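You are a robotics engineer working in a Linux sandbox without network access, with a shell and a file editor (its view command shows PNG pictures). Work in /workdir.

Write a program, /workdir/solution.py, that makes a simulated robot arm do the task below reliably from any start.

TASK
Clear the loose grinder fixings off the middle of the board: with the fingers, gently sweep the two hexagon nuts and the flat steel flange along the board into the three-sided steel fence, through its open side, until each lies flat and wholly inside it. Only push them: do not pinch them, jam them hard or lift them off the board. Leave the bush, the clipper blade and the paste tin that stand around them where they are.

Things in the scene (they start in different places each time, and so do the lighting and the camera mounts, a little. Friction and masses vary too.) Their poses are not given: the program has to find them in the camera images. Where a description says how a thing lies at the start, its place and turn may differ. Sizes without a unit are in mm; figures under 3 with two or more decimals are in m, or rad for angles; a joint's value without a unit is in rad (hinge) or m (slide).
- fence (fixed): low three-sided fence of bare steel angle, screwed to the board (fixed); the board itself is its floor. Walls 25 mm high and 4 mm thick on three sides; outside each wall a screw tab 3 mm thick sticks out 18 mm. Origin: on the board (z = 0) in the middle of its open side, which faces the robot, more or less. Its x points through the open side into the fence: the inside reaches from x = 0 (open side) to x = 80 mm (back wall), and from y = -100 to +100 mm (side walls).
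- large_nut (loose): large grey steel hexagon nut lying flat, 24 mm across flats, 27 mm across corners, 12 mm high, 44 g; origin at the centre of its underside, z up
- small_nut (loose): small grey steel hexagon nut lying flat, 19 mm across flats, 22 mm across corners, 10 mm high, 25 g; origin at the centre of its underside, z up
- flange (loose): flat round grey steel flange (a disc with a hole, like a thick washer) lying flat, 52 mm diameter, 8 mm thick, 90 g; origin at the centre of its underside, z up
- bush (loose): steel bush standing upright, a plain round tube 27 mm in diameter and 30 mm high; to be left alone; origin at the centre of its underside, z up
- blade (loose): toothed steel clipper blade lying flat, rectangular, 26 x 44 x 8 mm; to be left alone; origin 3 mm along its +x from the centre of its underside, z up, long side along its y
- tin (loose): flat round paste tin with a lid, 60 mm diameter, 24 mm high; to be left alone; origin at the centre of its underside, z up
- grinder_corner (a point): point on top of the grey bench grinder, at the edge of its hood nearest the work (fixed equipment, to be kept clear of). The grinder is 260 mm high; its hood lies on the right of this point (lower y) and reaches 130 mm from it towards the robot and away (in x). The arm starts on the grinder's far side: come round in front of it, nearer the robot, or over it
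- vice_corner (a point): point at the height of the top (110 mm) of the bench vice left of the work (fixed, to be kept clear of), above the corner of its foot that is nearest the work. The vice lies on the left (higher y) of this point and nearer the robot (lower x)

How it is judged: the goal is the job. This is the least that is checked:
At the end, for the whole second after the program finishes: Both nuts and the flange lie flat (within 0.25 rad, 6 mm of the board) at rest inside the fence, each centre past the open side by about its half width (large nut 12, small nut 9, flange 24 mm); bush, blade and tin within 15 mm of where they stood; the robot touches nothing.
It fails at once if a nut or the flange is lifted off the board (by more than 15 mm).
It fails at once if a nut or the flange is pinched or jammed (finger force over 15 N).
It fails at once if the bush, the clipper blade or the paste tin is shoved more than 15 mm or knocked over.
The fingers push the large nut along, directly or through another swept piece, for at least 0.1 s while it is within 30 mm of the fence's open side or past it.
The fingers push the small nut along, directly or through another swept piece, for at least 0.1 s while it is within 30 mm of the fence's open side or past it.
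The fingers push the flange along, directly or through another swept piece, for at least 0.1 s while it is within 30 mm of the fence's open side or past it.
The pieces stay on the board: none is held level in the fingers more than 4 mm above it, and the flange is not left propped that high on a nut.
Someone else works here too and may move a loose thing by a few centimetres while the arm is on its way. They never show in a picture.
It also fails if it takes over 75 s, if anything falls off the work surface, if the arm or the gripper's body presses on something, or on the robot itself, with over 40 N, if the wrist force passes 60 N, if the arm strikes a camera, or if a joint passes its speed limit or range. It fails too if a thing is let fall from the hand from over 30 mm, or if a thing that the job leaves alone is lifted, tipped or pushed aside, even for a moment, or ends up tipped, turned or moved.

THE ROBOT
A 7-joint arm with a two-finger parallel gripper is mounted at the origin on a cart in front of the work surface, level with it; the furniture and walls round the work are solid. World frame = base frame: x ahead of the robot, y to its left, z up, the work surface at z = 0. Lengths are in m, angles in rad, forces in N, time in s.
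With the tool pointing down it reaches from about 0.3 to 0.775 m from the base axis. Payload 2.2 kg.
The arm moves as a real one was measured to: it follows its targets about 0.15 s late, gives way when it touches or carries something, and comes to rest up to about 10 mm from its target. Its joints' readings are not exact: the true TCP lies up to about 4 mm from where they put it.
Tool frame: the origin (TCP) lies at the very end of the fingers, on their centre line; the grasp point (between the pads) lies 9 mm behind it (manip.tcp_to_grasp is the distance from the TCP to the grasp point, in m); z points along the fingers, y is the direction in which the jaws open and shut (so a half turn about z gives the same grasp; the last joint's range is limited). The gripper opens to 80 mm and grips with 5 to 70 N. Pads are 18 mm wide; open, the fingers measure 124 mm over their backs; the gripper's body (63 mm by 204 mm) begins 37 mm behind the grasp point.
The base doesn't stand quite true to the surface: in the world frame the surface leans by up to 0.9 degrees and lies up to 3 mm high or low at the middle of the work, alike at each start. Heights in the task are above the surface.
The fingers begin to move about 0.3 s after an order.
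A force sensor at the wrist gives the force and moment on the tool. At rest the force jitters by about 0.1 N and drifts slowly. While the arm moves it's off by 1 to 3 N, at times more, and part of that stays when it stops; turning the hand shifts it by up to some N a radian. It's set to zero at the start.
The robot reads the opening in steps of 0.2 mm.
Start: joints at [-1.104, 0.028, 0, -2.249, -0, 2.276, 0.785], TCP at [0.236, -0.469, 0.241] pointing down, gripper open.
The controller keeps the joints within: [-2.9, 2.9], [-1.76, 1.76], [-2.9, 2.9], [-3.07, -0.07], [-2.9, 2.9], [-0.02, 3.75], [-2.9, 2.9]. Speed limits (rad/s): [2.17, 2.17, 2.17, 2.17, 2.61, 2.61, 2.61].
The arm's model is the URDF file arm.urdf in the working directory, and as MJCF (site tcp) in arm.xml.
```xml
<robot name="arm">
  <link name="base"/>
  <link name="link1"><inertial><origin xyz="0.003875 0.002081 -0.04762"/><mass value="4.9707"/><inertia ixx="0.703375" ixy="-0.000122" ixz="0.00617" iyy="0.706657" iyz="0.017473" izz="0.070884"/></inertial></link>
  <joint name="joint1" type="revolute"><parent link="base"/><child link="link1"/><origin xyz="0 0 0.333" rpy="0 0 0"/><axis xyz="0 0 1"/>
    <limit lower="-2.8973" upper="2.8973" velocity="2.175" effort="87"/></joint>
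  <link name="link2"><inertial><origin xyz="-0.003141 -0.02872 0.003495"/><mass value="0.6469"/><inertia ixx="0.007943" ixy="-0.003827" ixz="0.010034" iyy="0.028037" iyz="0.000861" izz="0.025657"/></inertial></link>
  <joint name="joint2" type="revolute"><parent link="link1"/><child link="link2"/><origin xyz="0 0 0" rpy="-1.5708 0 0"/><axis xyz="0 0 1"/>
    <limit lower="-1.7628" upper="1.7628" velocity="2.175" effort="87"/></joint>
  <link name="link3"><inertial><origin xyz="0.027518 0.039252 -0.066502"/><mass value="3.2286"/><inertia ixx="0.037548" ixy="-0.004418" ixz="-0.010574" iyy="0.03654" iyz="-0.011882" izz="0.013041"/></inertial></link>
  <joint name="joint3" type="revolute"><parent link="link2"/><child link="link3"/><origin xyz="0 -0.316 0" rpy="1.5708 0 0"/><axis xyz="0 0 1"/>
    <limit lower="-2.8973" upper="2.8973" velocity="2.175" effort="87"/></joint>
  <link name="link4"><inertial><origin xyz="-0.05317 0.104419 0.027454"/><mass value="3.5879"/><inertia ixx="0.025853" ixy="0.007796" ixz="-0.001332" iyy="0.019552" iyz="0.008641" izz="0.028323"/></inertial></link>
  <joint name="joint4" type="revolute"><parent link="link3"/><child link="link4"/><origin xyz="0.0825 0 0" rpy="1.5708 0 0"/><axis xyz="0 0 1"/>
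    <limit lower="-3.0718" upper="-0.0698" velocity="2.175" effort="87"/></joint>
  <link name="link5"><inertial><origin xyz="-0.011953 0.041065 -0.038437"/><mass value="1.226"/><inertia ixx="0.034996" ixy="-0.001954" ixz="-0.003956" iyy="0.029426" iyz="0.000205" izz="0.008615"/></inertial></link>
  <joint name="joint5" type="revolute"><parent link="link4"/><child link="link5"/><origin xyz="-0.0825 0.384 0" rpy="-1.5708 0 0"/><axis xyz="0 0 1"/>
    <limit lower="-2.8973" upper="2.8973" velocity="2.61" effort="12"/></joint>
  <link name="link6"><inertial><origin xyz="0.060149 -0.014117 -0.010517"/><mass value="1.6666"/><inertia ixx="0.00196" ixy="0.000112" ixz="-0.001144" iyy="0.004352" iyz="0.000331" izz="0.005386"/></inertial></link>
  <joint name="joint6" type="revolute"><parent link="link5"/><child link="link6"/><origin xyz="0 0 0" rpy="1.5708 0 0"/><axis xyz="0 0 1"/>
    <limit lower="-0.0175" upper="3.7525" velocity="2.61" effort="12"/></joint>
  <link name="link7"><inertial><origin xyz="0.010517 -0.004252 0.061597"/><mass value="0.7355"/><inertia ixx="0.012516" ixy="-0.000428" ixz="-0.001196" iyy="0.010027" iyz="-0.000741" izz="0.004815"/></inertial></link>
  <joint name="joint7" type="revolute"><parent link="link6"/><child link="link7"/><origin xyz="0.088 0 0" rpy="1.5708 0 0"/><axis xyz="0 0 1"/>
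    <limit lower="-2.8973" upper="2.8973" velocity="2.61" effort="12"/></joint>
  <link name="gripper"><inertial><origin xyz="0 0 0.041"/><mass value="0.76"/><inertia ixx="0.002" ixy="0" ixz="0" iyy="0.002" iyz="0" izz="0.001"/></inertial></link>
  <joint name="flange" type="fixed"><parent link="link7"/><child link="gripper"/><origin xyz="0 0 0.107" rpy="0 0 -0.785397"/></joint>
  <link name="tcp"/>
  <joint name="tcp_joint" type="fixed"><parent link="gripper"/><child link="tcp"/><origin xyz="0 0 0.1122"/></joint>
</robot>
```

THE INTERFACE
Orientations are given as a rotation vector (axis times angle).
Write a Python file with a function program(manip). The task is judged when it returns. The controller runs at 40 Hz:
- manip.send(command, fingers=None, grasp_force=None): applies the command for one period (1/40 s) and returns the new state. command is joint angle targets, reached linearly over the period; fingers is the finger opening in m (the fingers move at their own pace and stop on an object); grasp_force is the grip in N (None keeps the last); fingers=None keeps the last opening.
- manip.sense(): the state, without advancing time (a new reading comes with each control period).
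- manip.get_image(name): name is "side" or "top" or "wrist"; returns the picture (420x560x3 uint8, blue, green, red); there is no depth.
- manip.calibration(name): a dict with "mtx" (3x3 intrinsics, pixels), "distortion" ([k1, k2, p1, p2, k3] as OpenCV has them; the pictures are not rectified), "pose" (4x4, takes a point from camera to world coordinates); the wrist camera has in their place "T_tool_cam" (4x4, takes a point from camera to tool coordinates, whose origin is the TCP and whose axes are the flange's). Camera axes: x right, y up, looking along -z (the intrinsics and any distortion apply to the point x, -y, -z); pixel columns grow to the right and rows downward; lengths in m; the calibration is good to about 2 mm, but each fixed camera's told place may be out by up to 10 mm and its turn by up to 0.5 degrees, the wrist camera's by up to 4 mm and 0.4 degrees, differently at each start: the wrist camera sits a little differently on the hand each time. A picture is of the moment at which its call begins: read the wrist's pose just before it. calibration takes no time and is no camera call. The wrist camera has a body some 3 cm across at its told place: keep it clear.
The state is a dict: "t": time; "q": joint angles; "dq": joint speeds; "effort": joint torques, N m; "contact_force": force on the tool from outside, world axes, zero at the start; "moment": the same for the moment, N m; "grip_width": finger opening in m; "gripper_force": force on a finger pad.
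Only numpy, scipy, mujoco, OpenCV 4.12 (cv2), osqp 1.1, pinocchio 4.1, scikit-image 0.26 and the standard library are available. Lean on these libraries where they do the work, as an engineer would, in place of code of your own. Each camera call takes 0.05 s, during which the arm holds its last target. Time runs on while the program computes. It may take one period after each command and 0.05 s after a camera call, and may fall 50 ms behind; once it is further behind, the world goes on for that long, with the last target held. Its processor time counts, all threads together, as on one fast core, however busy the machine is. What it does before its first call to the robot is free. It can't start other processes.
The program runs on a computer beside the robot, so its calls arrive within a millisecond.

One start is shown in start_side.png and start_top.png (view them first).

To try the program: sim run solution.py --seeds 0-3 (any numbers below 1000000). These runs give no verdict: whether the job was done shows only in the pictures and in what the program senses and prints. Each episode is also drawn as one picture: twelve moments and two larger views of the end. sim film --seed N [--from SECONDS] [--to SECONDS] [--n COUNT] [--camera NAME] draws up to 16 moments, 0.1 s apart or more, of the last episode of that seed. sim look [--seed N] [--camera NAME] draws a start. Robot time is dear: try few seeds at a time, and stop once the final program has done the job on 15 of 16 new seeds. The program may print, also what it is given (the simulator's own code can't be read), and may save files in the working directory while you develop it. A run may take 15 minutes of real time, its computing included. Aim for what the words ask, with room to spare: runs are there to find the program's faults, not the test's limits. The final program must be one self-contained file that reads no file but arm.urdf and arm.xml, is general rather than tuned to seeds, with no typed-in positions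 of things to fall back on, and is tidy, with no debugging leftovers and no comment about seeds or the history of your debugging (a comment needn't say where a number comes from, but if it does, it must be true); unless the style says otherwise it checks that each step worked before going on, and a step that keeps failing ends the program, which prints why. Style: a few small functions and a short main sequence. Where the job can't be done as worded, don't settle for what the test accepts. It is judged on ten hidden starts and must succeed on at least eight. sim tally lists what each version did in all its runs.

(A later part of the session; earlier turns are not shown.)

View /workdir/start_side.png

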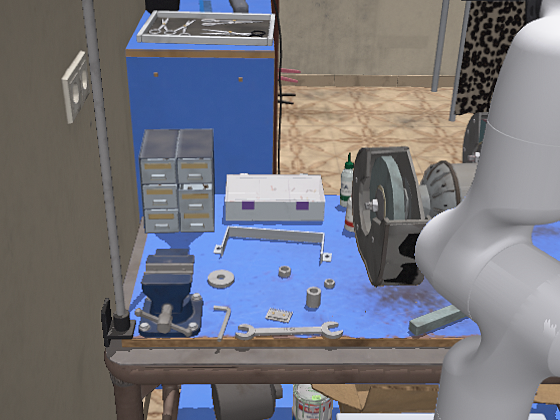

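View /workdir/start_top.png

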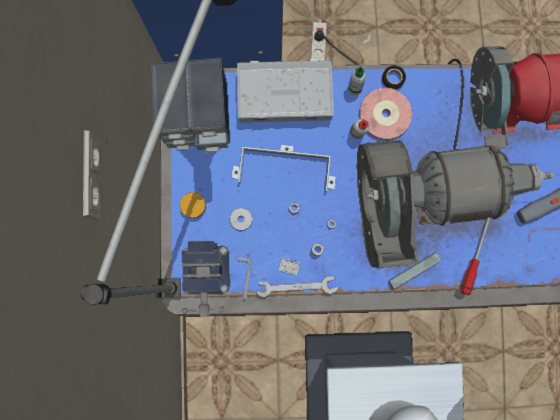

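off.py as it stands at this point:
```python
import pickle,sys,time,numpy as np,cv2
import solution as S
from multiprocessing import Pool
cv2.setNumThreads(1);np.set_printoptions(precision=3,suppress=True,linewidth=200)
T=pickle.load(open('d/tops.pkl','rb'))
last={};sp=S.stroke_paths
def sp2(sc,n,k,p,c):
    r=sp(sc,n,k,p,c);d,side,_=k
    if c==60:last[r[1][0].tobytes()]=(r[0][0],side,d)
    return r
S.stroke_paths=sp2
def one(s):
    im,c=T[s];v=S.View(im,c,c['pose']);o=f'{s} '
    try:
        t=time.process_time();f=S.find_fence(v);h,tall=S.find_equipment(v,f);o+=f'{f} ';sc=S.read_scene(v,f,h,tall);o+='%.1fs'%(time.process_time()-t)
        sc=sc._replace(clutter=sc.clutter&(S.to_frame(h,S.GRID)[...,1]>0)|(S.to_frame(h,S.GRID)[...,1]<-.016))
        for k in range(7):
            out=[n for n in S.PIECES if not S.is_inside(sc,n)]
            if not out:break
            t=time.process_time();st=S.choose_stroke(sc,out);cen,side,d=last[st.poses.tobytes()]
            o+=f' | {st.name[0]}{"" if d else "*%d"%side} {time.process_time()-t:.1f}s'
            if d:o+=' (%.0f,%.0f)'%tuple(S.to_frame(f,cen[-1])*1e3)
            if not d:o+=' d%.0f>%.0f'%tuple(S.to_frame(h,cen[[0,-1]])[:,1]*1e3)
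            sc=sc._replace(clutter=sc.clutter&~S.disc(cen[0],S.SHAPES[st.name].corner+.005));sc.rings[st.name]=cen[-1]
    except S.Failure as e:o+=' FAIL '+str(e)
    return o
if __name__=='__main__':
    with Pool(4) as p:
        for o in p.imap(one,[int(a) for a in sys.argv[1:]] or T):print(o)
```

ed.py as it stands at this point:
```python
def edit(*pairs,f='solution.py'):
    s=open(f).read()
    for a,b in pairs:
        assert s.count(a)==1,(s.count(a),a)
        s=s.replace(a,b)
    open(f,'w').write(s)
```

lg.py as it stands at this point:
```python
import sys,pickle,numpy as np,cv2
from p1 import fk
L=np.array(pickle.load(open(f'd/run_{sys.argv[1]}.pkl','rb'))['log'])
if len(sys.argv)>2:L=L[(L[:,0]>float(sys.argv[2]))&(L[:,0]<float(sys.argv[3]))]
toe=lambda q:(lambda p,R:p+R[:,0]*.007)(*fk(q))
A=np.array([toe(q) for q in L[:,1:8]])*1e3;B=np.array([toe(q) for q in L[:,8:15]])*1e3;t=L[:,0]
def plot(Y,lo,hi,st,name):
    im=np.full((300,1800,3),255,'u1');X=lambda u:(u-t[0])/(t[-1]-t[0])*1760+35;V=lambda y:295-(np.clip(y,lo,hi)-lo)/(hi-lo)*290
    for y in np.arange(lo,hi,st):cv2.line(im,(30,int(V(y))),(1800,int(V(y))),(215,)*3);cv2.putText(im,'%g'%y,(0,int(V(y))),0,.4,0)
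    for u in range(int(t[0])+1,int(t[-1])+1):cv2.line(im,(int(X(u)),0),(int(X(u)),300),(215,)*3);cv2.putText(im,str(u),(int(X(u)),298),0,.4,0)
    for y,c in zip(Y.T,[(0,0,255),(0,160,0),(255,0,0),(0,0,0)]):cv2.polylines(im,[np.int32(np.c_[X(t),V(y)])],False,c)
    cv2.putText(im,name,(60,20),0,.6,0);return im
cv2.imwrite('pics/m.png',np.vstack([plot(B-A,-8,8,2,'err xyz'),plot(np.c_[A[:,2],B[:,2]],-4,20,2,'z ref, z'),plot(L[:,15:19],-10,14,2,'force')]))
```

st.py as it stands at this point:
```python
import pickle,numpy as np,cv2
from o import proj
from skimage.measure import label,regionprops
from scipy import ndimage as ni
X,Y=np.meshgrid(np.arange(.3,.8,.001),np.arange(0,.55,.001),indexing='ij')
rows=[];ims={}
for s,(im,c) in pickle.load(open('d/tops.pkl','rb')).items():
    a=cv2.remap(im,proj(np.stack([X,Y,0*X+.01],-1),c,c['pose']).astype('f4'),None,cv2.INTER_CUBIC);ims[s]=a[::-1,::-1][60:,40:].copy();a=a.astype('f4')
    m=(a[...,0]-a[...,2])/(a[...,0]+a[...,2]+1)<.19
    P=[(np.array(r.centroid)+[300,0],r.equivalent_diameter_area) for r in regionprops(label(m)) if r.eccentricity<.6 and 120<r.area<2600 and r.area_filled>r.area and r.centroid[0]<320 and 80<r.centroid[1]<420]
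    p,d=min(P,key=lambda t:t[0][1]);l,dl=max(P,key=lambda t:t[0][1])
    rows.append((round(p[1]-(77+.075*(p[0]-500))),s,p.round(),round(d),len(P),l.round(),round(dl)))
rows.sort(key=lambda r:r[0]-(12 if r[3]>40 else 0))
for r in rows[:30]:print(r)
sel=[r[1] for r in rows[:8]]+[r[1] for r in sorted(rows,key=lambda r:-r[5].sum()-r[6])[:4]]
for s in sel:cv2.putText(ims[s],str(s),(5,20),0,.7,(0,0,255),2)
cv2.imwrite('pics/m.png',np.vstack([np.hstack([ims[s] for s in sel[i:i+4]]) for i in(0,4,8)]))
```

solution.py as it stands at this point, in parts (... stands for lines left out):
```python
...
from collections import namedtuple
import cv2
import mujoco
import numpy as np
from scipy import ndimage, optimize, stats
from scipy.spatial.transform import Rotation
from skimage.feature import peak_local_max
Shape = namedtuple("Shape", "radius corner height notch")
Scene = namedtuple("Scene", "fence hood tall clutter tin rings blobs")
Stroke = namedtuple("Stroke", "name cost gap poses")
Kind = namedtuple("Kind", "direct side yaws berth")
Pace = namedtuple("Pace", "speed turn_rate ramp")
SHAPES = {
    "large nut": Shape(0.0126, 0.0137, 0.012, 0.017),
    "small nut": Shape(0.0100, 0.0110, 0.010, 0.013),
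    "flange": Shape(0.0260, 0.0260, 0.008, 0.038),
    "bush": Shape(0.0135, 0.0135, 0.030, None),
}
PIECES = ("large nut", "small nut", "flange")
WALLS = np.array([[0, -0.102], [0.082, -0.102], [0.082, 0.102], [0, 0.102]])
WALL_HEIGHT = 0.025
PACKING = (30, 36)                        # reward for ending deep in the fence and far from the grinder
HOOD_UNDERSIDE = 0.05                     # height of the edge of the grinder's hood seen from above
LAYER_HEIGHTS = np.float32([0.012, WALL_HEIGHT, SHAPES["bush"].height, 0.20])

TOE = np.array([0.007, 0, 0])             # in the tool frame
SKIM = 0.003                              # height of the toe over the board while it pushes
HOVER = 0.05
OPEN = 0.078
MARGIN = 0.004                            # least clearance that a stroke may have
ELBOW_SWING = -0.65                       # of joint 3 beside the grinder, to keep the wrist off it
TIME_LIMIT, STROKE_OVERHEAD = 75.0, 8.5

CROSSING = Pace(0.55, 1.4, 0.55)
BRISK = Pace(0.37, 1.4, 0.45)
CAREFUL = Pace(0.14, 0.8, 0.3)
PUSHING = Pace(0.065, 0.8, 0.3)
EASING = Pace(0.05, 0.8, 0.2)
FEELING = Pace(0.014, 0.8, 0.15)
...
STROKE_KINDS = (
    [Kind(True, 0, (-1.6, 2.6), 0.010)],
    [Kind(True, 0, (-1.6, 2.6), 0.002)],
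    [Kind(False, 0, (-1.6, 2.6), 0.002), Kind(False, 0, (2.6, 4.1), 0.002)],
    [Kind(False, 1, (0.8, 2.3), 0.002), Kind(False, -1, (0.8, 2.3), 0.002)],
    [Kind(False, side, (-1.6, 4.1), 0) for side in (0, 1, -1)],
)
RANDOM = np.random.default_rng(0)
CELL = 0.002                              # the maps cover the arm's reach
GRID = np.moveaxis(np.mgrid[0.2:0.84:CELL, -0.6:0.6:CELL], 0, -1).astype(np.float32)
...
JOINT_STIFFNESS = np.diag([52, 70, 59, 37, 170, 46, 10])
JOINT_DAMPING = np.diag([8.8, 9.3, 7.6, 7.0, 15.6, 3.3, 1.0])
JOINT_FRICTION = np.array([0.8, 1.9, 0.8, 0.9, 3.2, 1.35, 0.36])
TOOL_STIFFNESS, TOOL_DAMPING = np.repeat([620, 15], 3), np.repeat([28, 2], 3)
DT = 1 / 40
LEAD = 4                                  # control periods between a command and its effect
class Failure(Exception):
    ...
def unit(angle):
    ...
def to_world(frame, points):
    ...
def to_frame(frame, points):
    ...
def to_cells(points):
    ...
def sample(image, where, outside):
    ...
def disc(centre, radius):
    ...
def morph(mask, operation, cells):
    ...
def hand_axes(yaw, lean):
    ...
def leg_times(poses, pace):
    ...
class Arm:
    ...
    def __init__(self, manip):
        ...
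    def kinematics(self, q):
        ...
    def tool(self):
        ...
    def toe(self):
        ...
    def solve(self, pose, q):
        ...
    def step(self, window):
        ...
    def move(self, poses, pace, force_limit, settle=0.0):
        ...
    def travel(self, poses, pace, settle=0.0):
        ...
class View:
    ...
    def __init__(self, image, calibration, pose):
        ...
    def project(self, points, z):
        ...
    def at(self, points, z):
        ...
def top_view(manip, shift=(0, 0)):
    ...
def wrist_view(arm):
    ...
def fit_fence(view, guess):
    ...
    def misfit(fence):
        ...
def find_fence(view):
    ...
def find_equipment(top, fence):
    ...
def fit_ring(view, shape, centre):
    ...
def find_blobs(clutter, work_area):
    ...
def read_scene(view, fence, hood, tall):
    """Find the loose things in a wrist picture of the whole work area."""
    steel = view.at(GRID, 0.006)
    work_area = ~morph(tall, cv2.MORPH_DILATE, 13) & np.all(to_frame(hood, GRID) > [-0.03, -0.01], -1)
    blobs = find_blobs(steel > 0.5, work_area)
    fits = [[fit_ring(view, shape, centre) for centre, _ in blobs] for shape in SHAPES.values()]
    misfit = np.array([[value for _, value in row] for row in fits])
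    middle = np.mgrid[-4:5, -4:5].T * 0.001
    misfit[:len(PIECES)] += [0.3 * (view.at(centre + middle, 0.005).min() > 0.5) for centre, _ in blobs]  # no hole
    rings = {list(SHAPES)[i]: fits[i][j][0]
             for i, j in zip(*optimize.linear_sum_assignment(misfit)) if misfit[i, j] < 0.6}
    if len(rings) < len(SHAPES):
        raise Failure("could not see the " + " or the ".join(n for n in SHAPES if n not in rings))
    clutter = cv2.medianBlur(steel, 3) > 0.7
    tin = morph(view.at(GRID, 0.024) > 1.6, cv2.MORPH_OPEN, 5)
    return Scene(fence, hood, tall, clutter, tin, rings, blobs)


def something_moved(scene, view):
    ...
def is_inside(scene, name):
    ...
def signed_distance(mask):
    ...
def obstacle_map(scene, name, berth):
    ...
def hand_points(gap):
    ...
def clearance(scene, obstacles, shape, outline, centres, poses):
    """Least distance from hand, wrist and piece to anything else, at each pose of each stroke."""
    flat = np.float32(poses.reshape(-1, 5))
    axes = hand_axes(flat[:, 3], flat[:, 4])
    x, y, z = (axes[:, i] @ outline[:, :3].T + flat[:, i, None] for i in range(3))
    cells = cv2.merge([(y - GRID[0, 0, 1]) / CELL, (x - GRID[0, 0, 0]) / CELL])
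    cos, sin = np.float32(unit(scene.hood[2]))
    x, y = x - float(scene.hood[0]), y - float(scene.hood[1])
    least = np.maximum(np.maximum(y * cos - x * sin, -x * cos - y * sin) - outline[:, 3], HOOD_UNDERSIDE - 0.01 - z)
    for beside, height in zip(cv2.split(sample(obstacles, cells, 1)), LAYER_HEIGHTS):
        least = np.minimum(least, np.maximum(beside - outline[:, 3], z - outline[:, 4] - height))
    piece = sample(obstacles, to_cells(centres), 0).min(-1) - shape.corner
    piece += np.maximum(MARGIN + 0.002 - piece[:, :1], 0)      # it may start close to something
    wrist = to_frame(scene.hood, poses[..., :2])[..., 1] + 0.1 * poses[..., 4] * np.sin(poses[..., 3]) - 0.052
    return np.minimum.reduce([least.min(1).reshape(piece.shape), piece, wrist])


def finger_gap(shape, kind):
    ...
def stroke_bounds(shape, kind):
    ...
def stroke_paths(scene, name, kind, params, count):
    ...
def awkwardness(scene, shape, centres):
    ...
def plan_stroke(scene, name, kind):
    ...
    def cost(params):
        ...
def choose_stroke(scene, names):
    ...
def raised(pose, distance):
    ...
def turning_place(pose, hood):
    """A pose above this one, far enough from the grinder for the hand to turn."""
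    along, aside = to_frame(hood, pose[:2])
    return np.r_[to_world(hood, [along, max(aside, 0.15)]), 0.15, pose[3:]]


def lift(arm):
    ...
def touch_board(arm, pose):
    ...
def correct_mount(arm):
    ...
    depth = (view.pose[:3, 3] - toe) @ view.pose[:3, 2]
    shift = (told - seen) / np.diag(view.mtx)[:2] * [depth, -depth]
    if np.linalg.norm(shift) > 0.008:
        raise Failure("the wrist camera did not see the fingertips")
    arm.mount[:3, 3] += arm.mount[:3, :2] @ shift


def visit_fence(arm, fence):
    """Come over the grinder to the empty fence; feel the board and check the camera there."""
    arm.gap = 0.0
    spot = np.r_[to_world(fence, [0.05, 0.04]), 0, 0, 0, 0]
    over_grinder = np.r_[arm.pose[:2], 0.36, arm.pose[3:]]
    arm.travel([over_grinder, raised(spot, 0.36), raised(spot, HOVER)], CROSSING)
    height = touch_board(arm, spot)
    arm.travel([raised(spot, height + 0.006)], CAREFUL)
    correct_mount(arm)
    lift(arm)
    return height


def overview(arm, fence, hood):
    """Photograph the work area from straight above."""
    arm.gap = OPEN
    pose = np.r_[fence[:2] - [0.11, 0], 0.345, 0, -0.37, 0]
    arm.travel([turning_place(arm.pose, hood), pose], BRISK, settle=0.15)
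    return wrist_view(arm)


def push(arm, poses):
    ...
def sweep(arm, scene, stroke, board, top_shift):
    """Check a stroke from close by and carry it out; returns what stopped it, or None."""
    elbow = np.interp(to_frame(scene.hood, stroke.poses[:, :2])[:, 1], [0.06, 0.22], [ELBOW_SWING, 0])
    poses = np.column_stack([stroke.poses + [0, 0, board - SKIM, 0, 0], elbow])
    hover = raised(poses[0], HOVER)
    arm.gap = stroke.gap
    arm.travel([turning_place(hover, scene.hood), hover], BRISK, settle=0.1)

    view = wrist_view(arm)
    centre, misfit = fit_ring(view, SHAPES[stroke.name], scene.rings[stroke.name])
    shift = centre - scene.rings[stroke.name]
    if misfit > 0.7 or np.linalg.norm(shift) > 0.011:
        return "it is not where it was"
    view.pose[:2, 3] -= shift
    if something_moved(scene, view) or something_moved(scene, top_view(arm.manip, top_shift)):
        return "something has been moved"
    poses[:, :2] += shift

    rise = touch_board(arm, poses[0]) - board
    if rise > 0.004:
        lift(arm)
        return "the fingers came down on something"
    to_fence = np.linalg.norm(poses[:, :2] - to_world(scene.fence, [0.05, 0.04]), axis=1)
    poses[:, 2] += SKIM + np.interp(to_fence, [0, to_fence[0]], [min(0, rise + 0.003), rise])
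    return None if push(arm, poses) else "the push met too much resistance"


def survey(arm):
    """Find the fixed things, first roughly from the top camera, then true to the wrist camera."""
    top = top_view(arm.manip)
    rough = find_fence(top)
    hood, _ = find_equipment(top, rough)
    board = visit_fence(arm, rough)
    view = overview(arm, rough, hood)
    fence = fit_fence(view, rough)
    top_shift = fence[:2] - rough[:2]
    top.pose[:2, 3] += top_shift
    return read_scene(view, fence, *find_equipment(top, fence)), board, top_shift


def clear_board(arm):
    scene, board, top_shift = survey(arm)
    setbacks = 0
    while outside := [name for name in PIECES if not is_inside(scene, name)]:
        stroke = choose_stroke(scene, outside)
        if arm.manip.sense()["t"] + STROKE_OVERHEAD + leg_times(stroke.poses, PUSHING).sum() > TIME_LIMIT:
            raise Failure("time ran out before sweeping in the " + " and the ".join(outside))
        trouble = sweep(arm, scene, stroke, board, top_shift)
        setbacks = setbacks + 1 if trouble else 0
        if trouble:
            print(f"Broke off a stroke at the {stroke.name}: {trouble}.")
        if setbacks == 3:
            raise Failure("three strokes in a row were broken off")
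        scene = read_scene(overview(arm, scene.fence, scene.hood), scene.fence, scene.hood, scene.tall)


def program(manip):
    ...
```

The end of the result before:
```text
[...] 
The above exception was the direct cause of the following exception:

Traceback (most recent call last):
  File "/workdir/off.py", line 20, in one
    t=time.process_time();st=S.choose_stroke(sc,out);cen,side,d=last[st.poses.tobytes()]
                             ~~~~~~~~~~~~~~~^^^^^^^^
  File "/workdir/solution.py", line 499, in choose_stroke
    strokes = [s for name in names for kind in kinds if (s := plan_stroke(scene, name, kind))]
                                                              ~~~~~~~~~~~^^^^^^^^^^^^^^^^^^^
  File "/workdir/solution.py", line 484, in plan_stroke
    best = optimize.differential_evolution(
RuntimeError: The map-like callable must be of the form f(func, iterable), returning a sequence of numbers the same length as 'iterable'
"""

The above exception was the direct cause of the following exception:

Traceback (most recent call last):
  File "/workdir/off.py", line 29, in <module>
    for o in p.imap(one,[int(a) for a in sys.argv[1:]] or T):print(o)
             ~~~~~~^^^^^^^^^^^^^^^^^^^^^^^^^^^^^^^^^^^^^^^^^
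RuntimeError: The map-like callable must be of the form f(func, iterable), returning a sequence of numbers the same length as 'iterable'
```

```bash
cd /workdir; sed -i 's/d,side,_=k/d,side=k[:2]/' off.py; OMP_NUM_THREADS=1 OPENBLAS_NUM_THREADS=1 python off.py >off.txt; grep -E 'FAIL|\*' off.txt
cat > ends.py <<'E'
import sys,cv2,numpy as np
I=[]
for f in sys.argv[1:]:
    i=cv2.resize(cv2.imread(f)[675:,:600],(480,360),interpolation=3);cv2.putText(i,f[5:-4],(150,350),0,.6,(0,255,255),2);I.append(i)
I+=[I[0]*0]*(-len(I)%4);cv2.imwrite('pics/m.png',np.vstack([np.hstack(I[i:i+4]) for i in range(0,len(I),4)]))
E
python ends.py pics/film_17_*; sim tally | tail -4
```

View /workdir/pics/m.png

```text
109 [0.584 0.205 0.039] 0.2s | l 0.5s (60,80) | f 0.4s (48,37) | s*1 1.6s d19>36 | s 0.3s (23,70)
114 [0.575 0.202 0.04 ] 0.3s | s 0.8s (63,80) | l 0.4s (32,80) | f*1 1.5s d23>34 | f*-1 2.1s d34>60 | f 0.2s (48,36)
115 [ 0.601  0.22  -0.177] 0.2s | s 0.8s (46,80) | l 0.5s (53,50) | f*0 1.1s d30>129 | f 0.2s (48,6)
140 [0.615 0.219 0.044] 0.3s | l 1.1s (53,75) | s 1.5s (24,78) | f*-1 1.5s d33>55 | f 0.2s (47,31)
143 [0.612 0.227 0.077] 0.2s | l 1.0s (53,72) | f 0.6s (48,27) | s*1 2.1s d13>21 | s*-1 1.8s d21>39 | s 0.3s (23,67)
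157 [ 0.583  0.224 -0.056] 0.2s | l 0.9s (60,77) | f 0.6s (48,32) | s*0 1.3s d61>123 | s*1 2.5s d123>170 | s 0.6s (23,71)
164 [ 0.552  0.256 -0.119] 0.2s | f 0.9s (48,68) | s 0.6s (63,25) | l*0 1.3s d128>176 FAIL there is no room to push the large nut
169 [ 0.568  0.257 -0.107] 0.2s | f 1.1s (48,69) | s 0.6s (63,28) | l*1 1.8s d22>44 | l 0.2s (32,26)
178 [ 0.558  0.203 -0.078] 0.3s | s 0.9s (63,80) | f 0.6s (47,40) | l*0 1.6s d289>221 | l 0.6s (60,-3)
179 [0.617 0.221 0.089] 0.2s | f 1.0s (48,69) | s*0 3.0s d300>206 | s 0.7s (46,28) | l*-1 1.7s d18>39 | l 0.3s (46,-2)
version 5, dev.py: 4 runs, on seeds 0,3,143,178; peak wrist force 11 N, highest fall 0 mm, largest shift of a thing to be left alone 0 mm
version 6, dev.py: 3 runs, on seeds 3,114,143; peak wrist force 9 N, highest fall 0 mm, largest shift of a thing to be left alone 0 mm
version 7, dev.py: 4 runs, on seeds 130,164,169,179; peak wrist force 7 N, highest fall 0 mm, largest shift of a thing to be left alone 0 mm
The program as it stands hasn't run.
```

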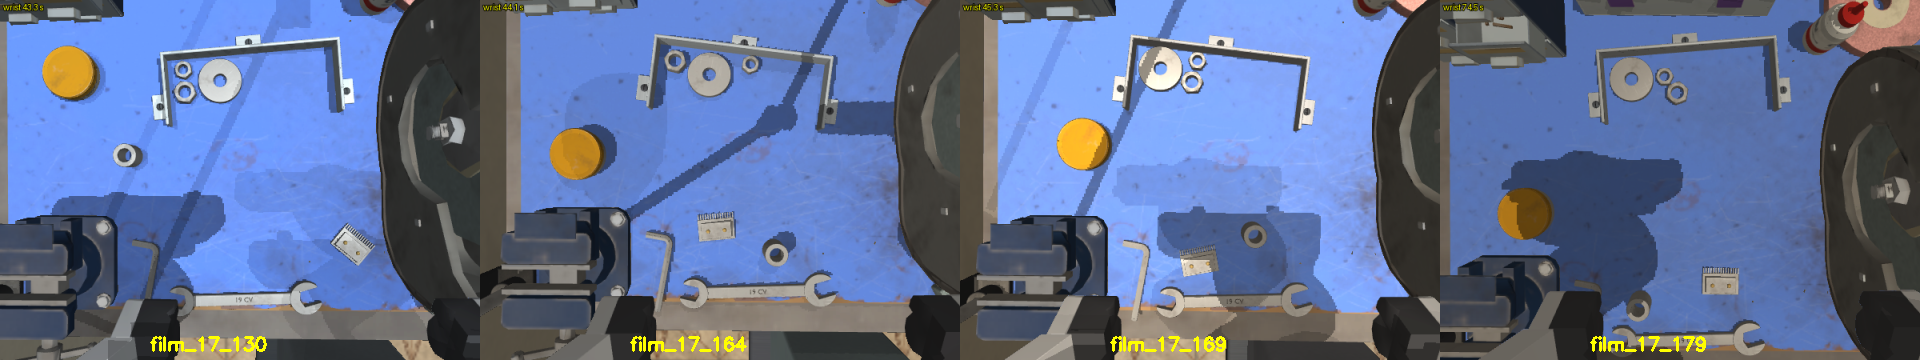

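```bash
cd /workdir; python - <<'E'
from ed import edit
edit(('''    pose = np.r_[fence[:2] - [0.11, 0], 0.345, 0, -0.37, 0]
    arm.travel([turning_place(arm.pose, hood), pose], BRISK, settle=0.15)
    return wrist_view(arm)
''','''    pose = np.array([fence[0] - 0.11, hood[1] + 0.175, 0.345, 0, -0.37, 0])
    arm.travel([turning_place(arm.pose, hood), pose], BRISK, settle=0.15)
    return wrist_view(arm)


def take_stock(arm, view, fence, hood, tall):
    """Read the overview; if something is hidden in it, try once more from further back."""
    try:
        return read_scene(view, fence, hood, tall)
    except Failure:
        arm.travel([arm.pose + [-0.025, 0, 0.04, 0, 0, 0]], CAREFUL, settle=0.15)
        return read_scene(wrist_view(arm), fence, hood, tall)
'''),
("return read_scene(view, fence, *find","return take_stock(arm, view, fence, *find"),
("scene = read_scene(overview(","scene = take_stock(arm, overview("),
('''    misfit = np.array([[value for _, value in row] for row in fits])
    middle = np.mgrid[-4:5, -4:5].T * 0.001
    misfit[:len(PIECES)] += [0.3 * (view.at(centre + middle, 0.005).min() > 0.5) for centre, _ in blobs]  # no hole
''','''    misfit = np.array([[value for _, value in row] for row in fits])
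    middle = np.mgrid[-4:5, -4:5].T * 0.001
    lacks_hole = np.array([view.at(centre + middle, 0.005).min() > 0.5 for centre, _ in blobs])
    misfit[:len(PIECES)] += 0.3 * lacks_hole
'''),
('''    least = np.maximum(np.maximum(y * cos - x * sin, -x * cos - y * sin) - outline[:, 3], HOOD_UNDERSIDE - 0.01 - z)
''','''    off_hood = np.maximum(y * cos - x * sin, -x * cos - y * sin) - outline[:, 3]
    least = np.maximum(off_hood, HOOD_UNDERSIDE - 0.01 - z)
'''),
('''    wrist = to_frame(scene.hood, poses[..., :2])[..., 1] + 0.1 * poses[..., 4] * np.sin(poses[..., 3]) - 0.052
''','''    lean_away = poses[..., 4] * np.sin(poses[..., 3])
    wrist = to_frame(scene.hood, poses[..., :2])[..., 1] + 0.1 * lean_away - WRIST_RADIUS
'''),("SKIM = 0.003 ","WRIST_RADIUS = 0.052\nSKIM = 0.003 "))
E
sed -n 1,75p solution.py; wc -l solution.py; sim run solution.py --seeds 2000-2007 | tee out.txt | grep -v drawn; python ends.py $(awk '/drawn/{print $NF}' out.txt | sed 's#/workdir/##')
```

View /workdir/pics/m.png

```text
"""Sweep two nuts and a flange into the fence, one look and one planned stroke at a time.

A pose is (x, y, z, yaw, lean, elbow swing) of the "toe", the middle of the fingertips' edge on
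the camera's side. A piece normally rides against that edge, in the notch between the part-open
fingers. Where they cannot get behind it, the pad of one wide-open finger first pushes it clear.
"""
from collections import namedtuple

import cv2
import mujoco
import numpy as np
from scipy import ndimage, optimize, stats
from scipy.spatial.transform import Rotation
from skimage.feature import peak_local_max

Shape = namedtuple("Shape", "radius corner height notch")
Scene = namedtuple("Scene", "fence hood tall clutter tin rings blobs")
Stroke = namedtuple("Stroke", "name cost gap poses")
Kind = namedtuple("Kind", "direct side yaws berth")
Pace = namedtuple("Pace", "speed turn_rate ramp")

SHAPES = {
    "large nut": Shape(0.0126, 0.0137, 0.012, 0.017),
    "small nut": Shape(0.0100, 0.0110, 0.010, 0.013),
    "flange": Shape(0.0260, 0.0260, 0.008, 0.038),
    "bush": Shape(0.0135, 0.0135, 0.030, None),
}
PIECES = ("large nut", "small nut", "flange")
WALLS = np.array([[0, -0.102], [0.082, -0.102], [0.082, 0.102], [0, 0.102]])
WALL_HEIGHT = 0.025
PACKING = (30, 36)                        # reward for ending deep in the fence and far from the grinder
HOOD_UNDERSIDE = 0.05                     # height of the edge of the grinder's hood seen from above
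LAYER_HEIGHTS = np.float32([0.012, WALL_HEIGHT, SHAPES["bush"].height, 0.20])

TOE = np.array([0.007, 0, 0])             # in the tool frame
WRIST_RADIUS = 0.052
SKIM = 0.003                              # height of the toe over the board while it pushes
HOVER = 0.05
OPEN = 0.078
MARGIN = 0.004                            # least clearance that a stroke may have
ELBOW_SWING = -0.65                       # of joint 3 beside the grinder, to keep the wrist off it
TIME_LIMIT, STROKE_OVERHEAD = 75.0, 8.5

CROSSING = Pace(0.55, 1.4, 0.55)
BRISK = Pace(0.37, 1.4, 0.45)
CAREFUL = Pace(0.14, 0.8, 0.3)
PUSHING = Pace(0.065, 0.8, 0.3)
EASING = Pace(0.05, 0.8, 0.2)
FEELING = Pace(0.014, 0.8, 0.15)

# In order of preference: into the fence, then to a better place. Side 0 is the notch, +1 or -1 a pad.
STROKE_KINDS = (
    [Kind(True, 0, (-1.6, 2.6), 0.010)],
    [Kind(True, 0, (-1.6, 2.6), 0.002)],
    [Kind(False, 0, (-1.6, 2.6), 0.002), Kind(False, 0, (2.6, 4.1), 0.002)],
    [Kind(False, 1, (0.8, 2.3), 0.002), Kind(False, -1, (0.8, 2.3), 0.002)],
    [Kind(False, side, (-1.6, 4.1), 0) for side in (0, 1, -1)],
)
RANDOM = np.random.default_rng(0)

CELL = 0.002                              # the maps cover the arm's reach
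GRID = np.moveaxis(np.mgrid[0.2:0.84:CELL, -0.6:0.6:CELL], 0, -1).astype(np.float32)

# The arm's response to its targets, fitted to recorded motions.
JOINT_STIFFNESS = np.diag([52, 70, 59, 37, 170, 46, 10])
JOINT_DAMPING = np.diag([8.8, 9.3, 7.6, 7.0, 15.6, 3.3, 1.0])
JOINT_FRICTION = np.array([0.8, 1.9, 0.8, 0.9, 3.2, 1.35, 0.36])
TOOL_STIFFNESS, TOOL_DAMPING = np.repeat([620, 15], 3), np.repeat([28, 2], 3)
DT = 1 / 40
LEAD = 4                                  # control periods between a command and its effect


class Failure(Exception):
    """A step did not work; the text says why."""

652 solution.py
seed 2000: ran (45.77 s, 1.94 s of it while the program computed)
  peaks (forces smoothed over 0.04 s; joint_speed as a share of its limit): {'wrist_N': 5.71, 'joint_speed': 0.66}; upsets: ['large_nut was moved 18 mm at 2.7 s']
  printed:
    Both nuts and the flange lie inside the fence.
seed 2001: ran (4.51 s, 0.13 s of it while the program computed)
  peaks (forces smoothed over 0.04 s; joint_speed as a share of its limit): {'wrist_N': 7.7, 'joint_speed': 0.67}
  printed:
    Stopped: the hand met something on its way.
seed 2002: ran (45.91 s, 1.51 s of it while the program computed)
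  peaks (forces smoothed over 0.04 s; joint_speed as a share of its limit): {'wrist_N': 6.77, 'joint_speed': 0.64}
  printed:
    Both nuts and the flange lie inside the fence.
seed 2003: ran (44.53 s, 1.53 s of it while the program computed)
  peaks (forces smoothed over 0.04 s; joint_speed as a share of its limit): {'wrist_N': 7.09, 'joint_speed': 0.65}
  printed:
    Both nuts and the flange lie inside the fence.
seed 2004: ran (4.74 s, 0.14 s of it while the program computed)
  peaks (forces smoothed over 0.04 s; joint_speed as a share of its limit): {'wrist_N': 21.85, 'joint_speed': 0.69}; upsets: ['large_nut was moved 35 mm at 2.8 s']
  printed:
    Stopped: the hand met something on its way.
seed 2005: ran (44.81 s, 1.51 s of it while the program computed)
  peaks (forces smoothed over 0.04 s; joint_speed as a share of its limit): {'wrist_N': 5.88, 'joint_speed': 0.68}; upsets: ['large_nut was moved 27 mm at 2.9 s']
  printed:
    Both nuts and the flange lie inside the fence.
seed 2006: ran (43.88 s, 2.35 s of it while the program computed)
  peaks (forces smoothed over 0.04 s; joint_speed as a share of its limit): {'wrist_N': 4.93, 'joint_speed': 0.66}; upsets: ['large_nut was moved 24 mm at 2.7 s']
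  printed:
    Both nuts and the flange lie inside the fence.
seed 2007: ran (46.69 s, 1.59 s of it while the program computed)
  peaks (forces smoothed over 0.04 s; joint_speed as a share of its limit): {'wrist_N': 5.69, 'joint_speed': 0.64}; upsets: ['large_nut was moved 34 mm at 2.8 s']
  printed:
    Both nuts and the flange lie inside the fence.
8 run
```

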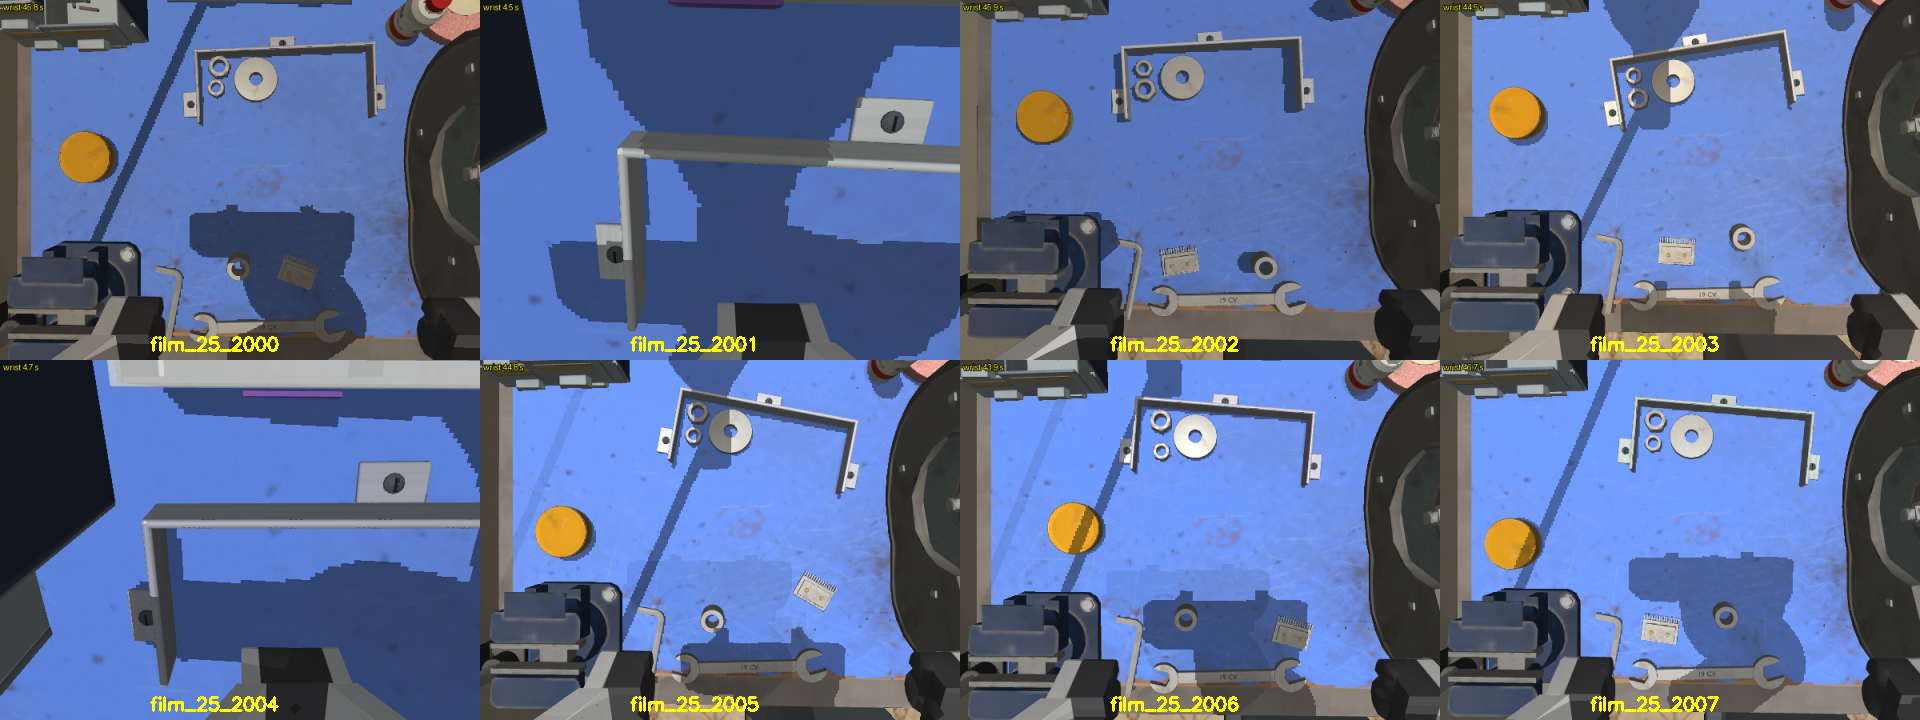

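```bash
cd /workdir; python - <<'E'
from ed import edit
edit(('''def visit_fence(arm, fence):
''','''def roomiest_spot(fence, hood, tall):
    """The pose in the fence that keeps both ends of the hand furthest from the equipment."""
    spots = to_world(fence, np.linspace([0.045, -0.055], [0.045, 0.055], 23))
    right = to_frame(hood, spots + [0.025, -0.102])[:, 1]
    left = sample(signed_distance(tall), to_cells(spots[None] + [0.025, 0.102]), 0)[0]
    return np.r_[spots[np.minimum(left, right).argmax()], 0, 0, 0, 0]


def visit_fence(arm, spot):
'''),("    spot = np.r_[to_world(fence, [0.05, 0.04]), 0, 0, 0, 0]\n",""),
("    hood, _ = find_equipment(top, rough)\n    board = visit_fence(arm, rough)","    hood, tall = find_equipment(top, rough)\n    board = visit_fence(arm, roomiest_spot(rough, hood, tall))"),
("to_world(scene.fence, [0.05, 0.04])","to_world(scene.fence, [0.045, 0])"),
("max(aside, 0.15)]), 0.15,","max(aside, 0.15)]), 0.17,"))
import pickle,numpy as np,cv2,solution as S,p1,glob
np.set_printoptions(precision=3,suppress=True,linewidth=200)
R=[]
for k,(im,c) in pickle.load(open('d/tops.pkl','rb')).items():
    v=S.View(im,c,c['pose']);f=S.find_fence(v);h,t=S.find_equipment(v,f);p=S.roomiest_spot(f,h,t)[:2]
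    D=S.signed_distance(t);R.append([*p,S.to_frame(h,p+[.025,-.102])[1],*S.sample(D,S.to_cells(np.array([[p+[.025,.102],[.44,.385],[.672,.41],[.69,.378]]])),0)[0]])
print(np.min(R,0),np.max(R,0))
# lamp arm from two views
L=pickle.load(open('d/run_38820.pkl','rb'));o=pickle.load(open('d/p1.pkl','rb'))
cv2.imwrite('pics/m.png',np.hstack([o['shots'][0][2][n] for n in('top','side')]))
for f in glob.glob('d/run_*'):
    G=np.array(pickle.load(open(f,'rb'))['log']);B=[]
    for q in G[:,8:15]:
        p1.fk(q);B.append(p1.D.xpos[5]+p1.D.xmat[5].reshape(3,3)@[0,.085,0])
    B=np.array(B);print(f,B[B[:,1].argmax()])
E
```

View /workdir/pics/m.png

```text
[ 0.593  0.228  0.036  0.035 -0.01  -0.013 -0.009] [ 0.67   0.25   0.062  0.061  0.001 -0.003  0.001]
d/run_32627.pkl [0.329 0.341 0.223]
d/run_96340.pkl [0.459 0.419 0.27 ]
d/run_66190.pkl [0.42  0.397 0.227]
d/run_38820.pkl [0.499 0.357 0.222]
d/run_39200.pkl [0.418 0.382 0.276]
d/run_4575.pkl [0.409 0.33  0.366]
d/run_61548.pkl [0.475 0.403 0.218]
d/run_94933.pkl [0.406 0.391 0.246]
d/run_77289.pkl [0.491 0.338 0.223]
```

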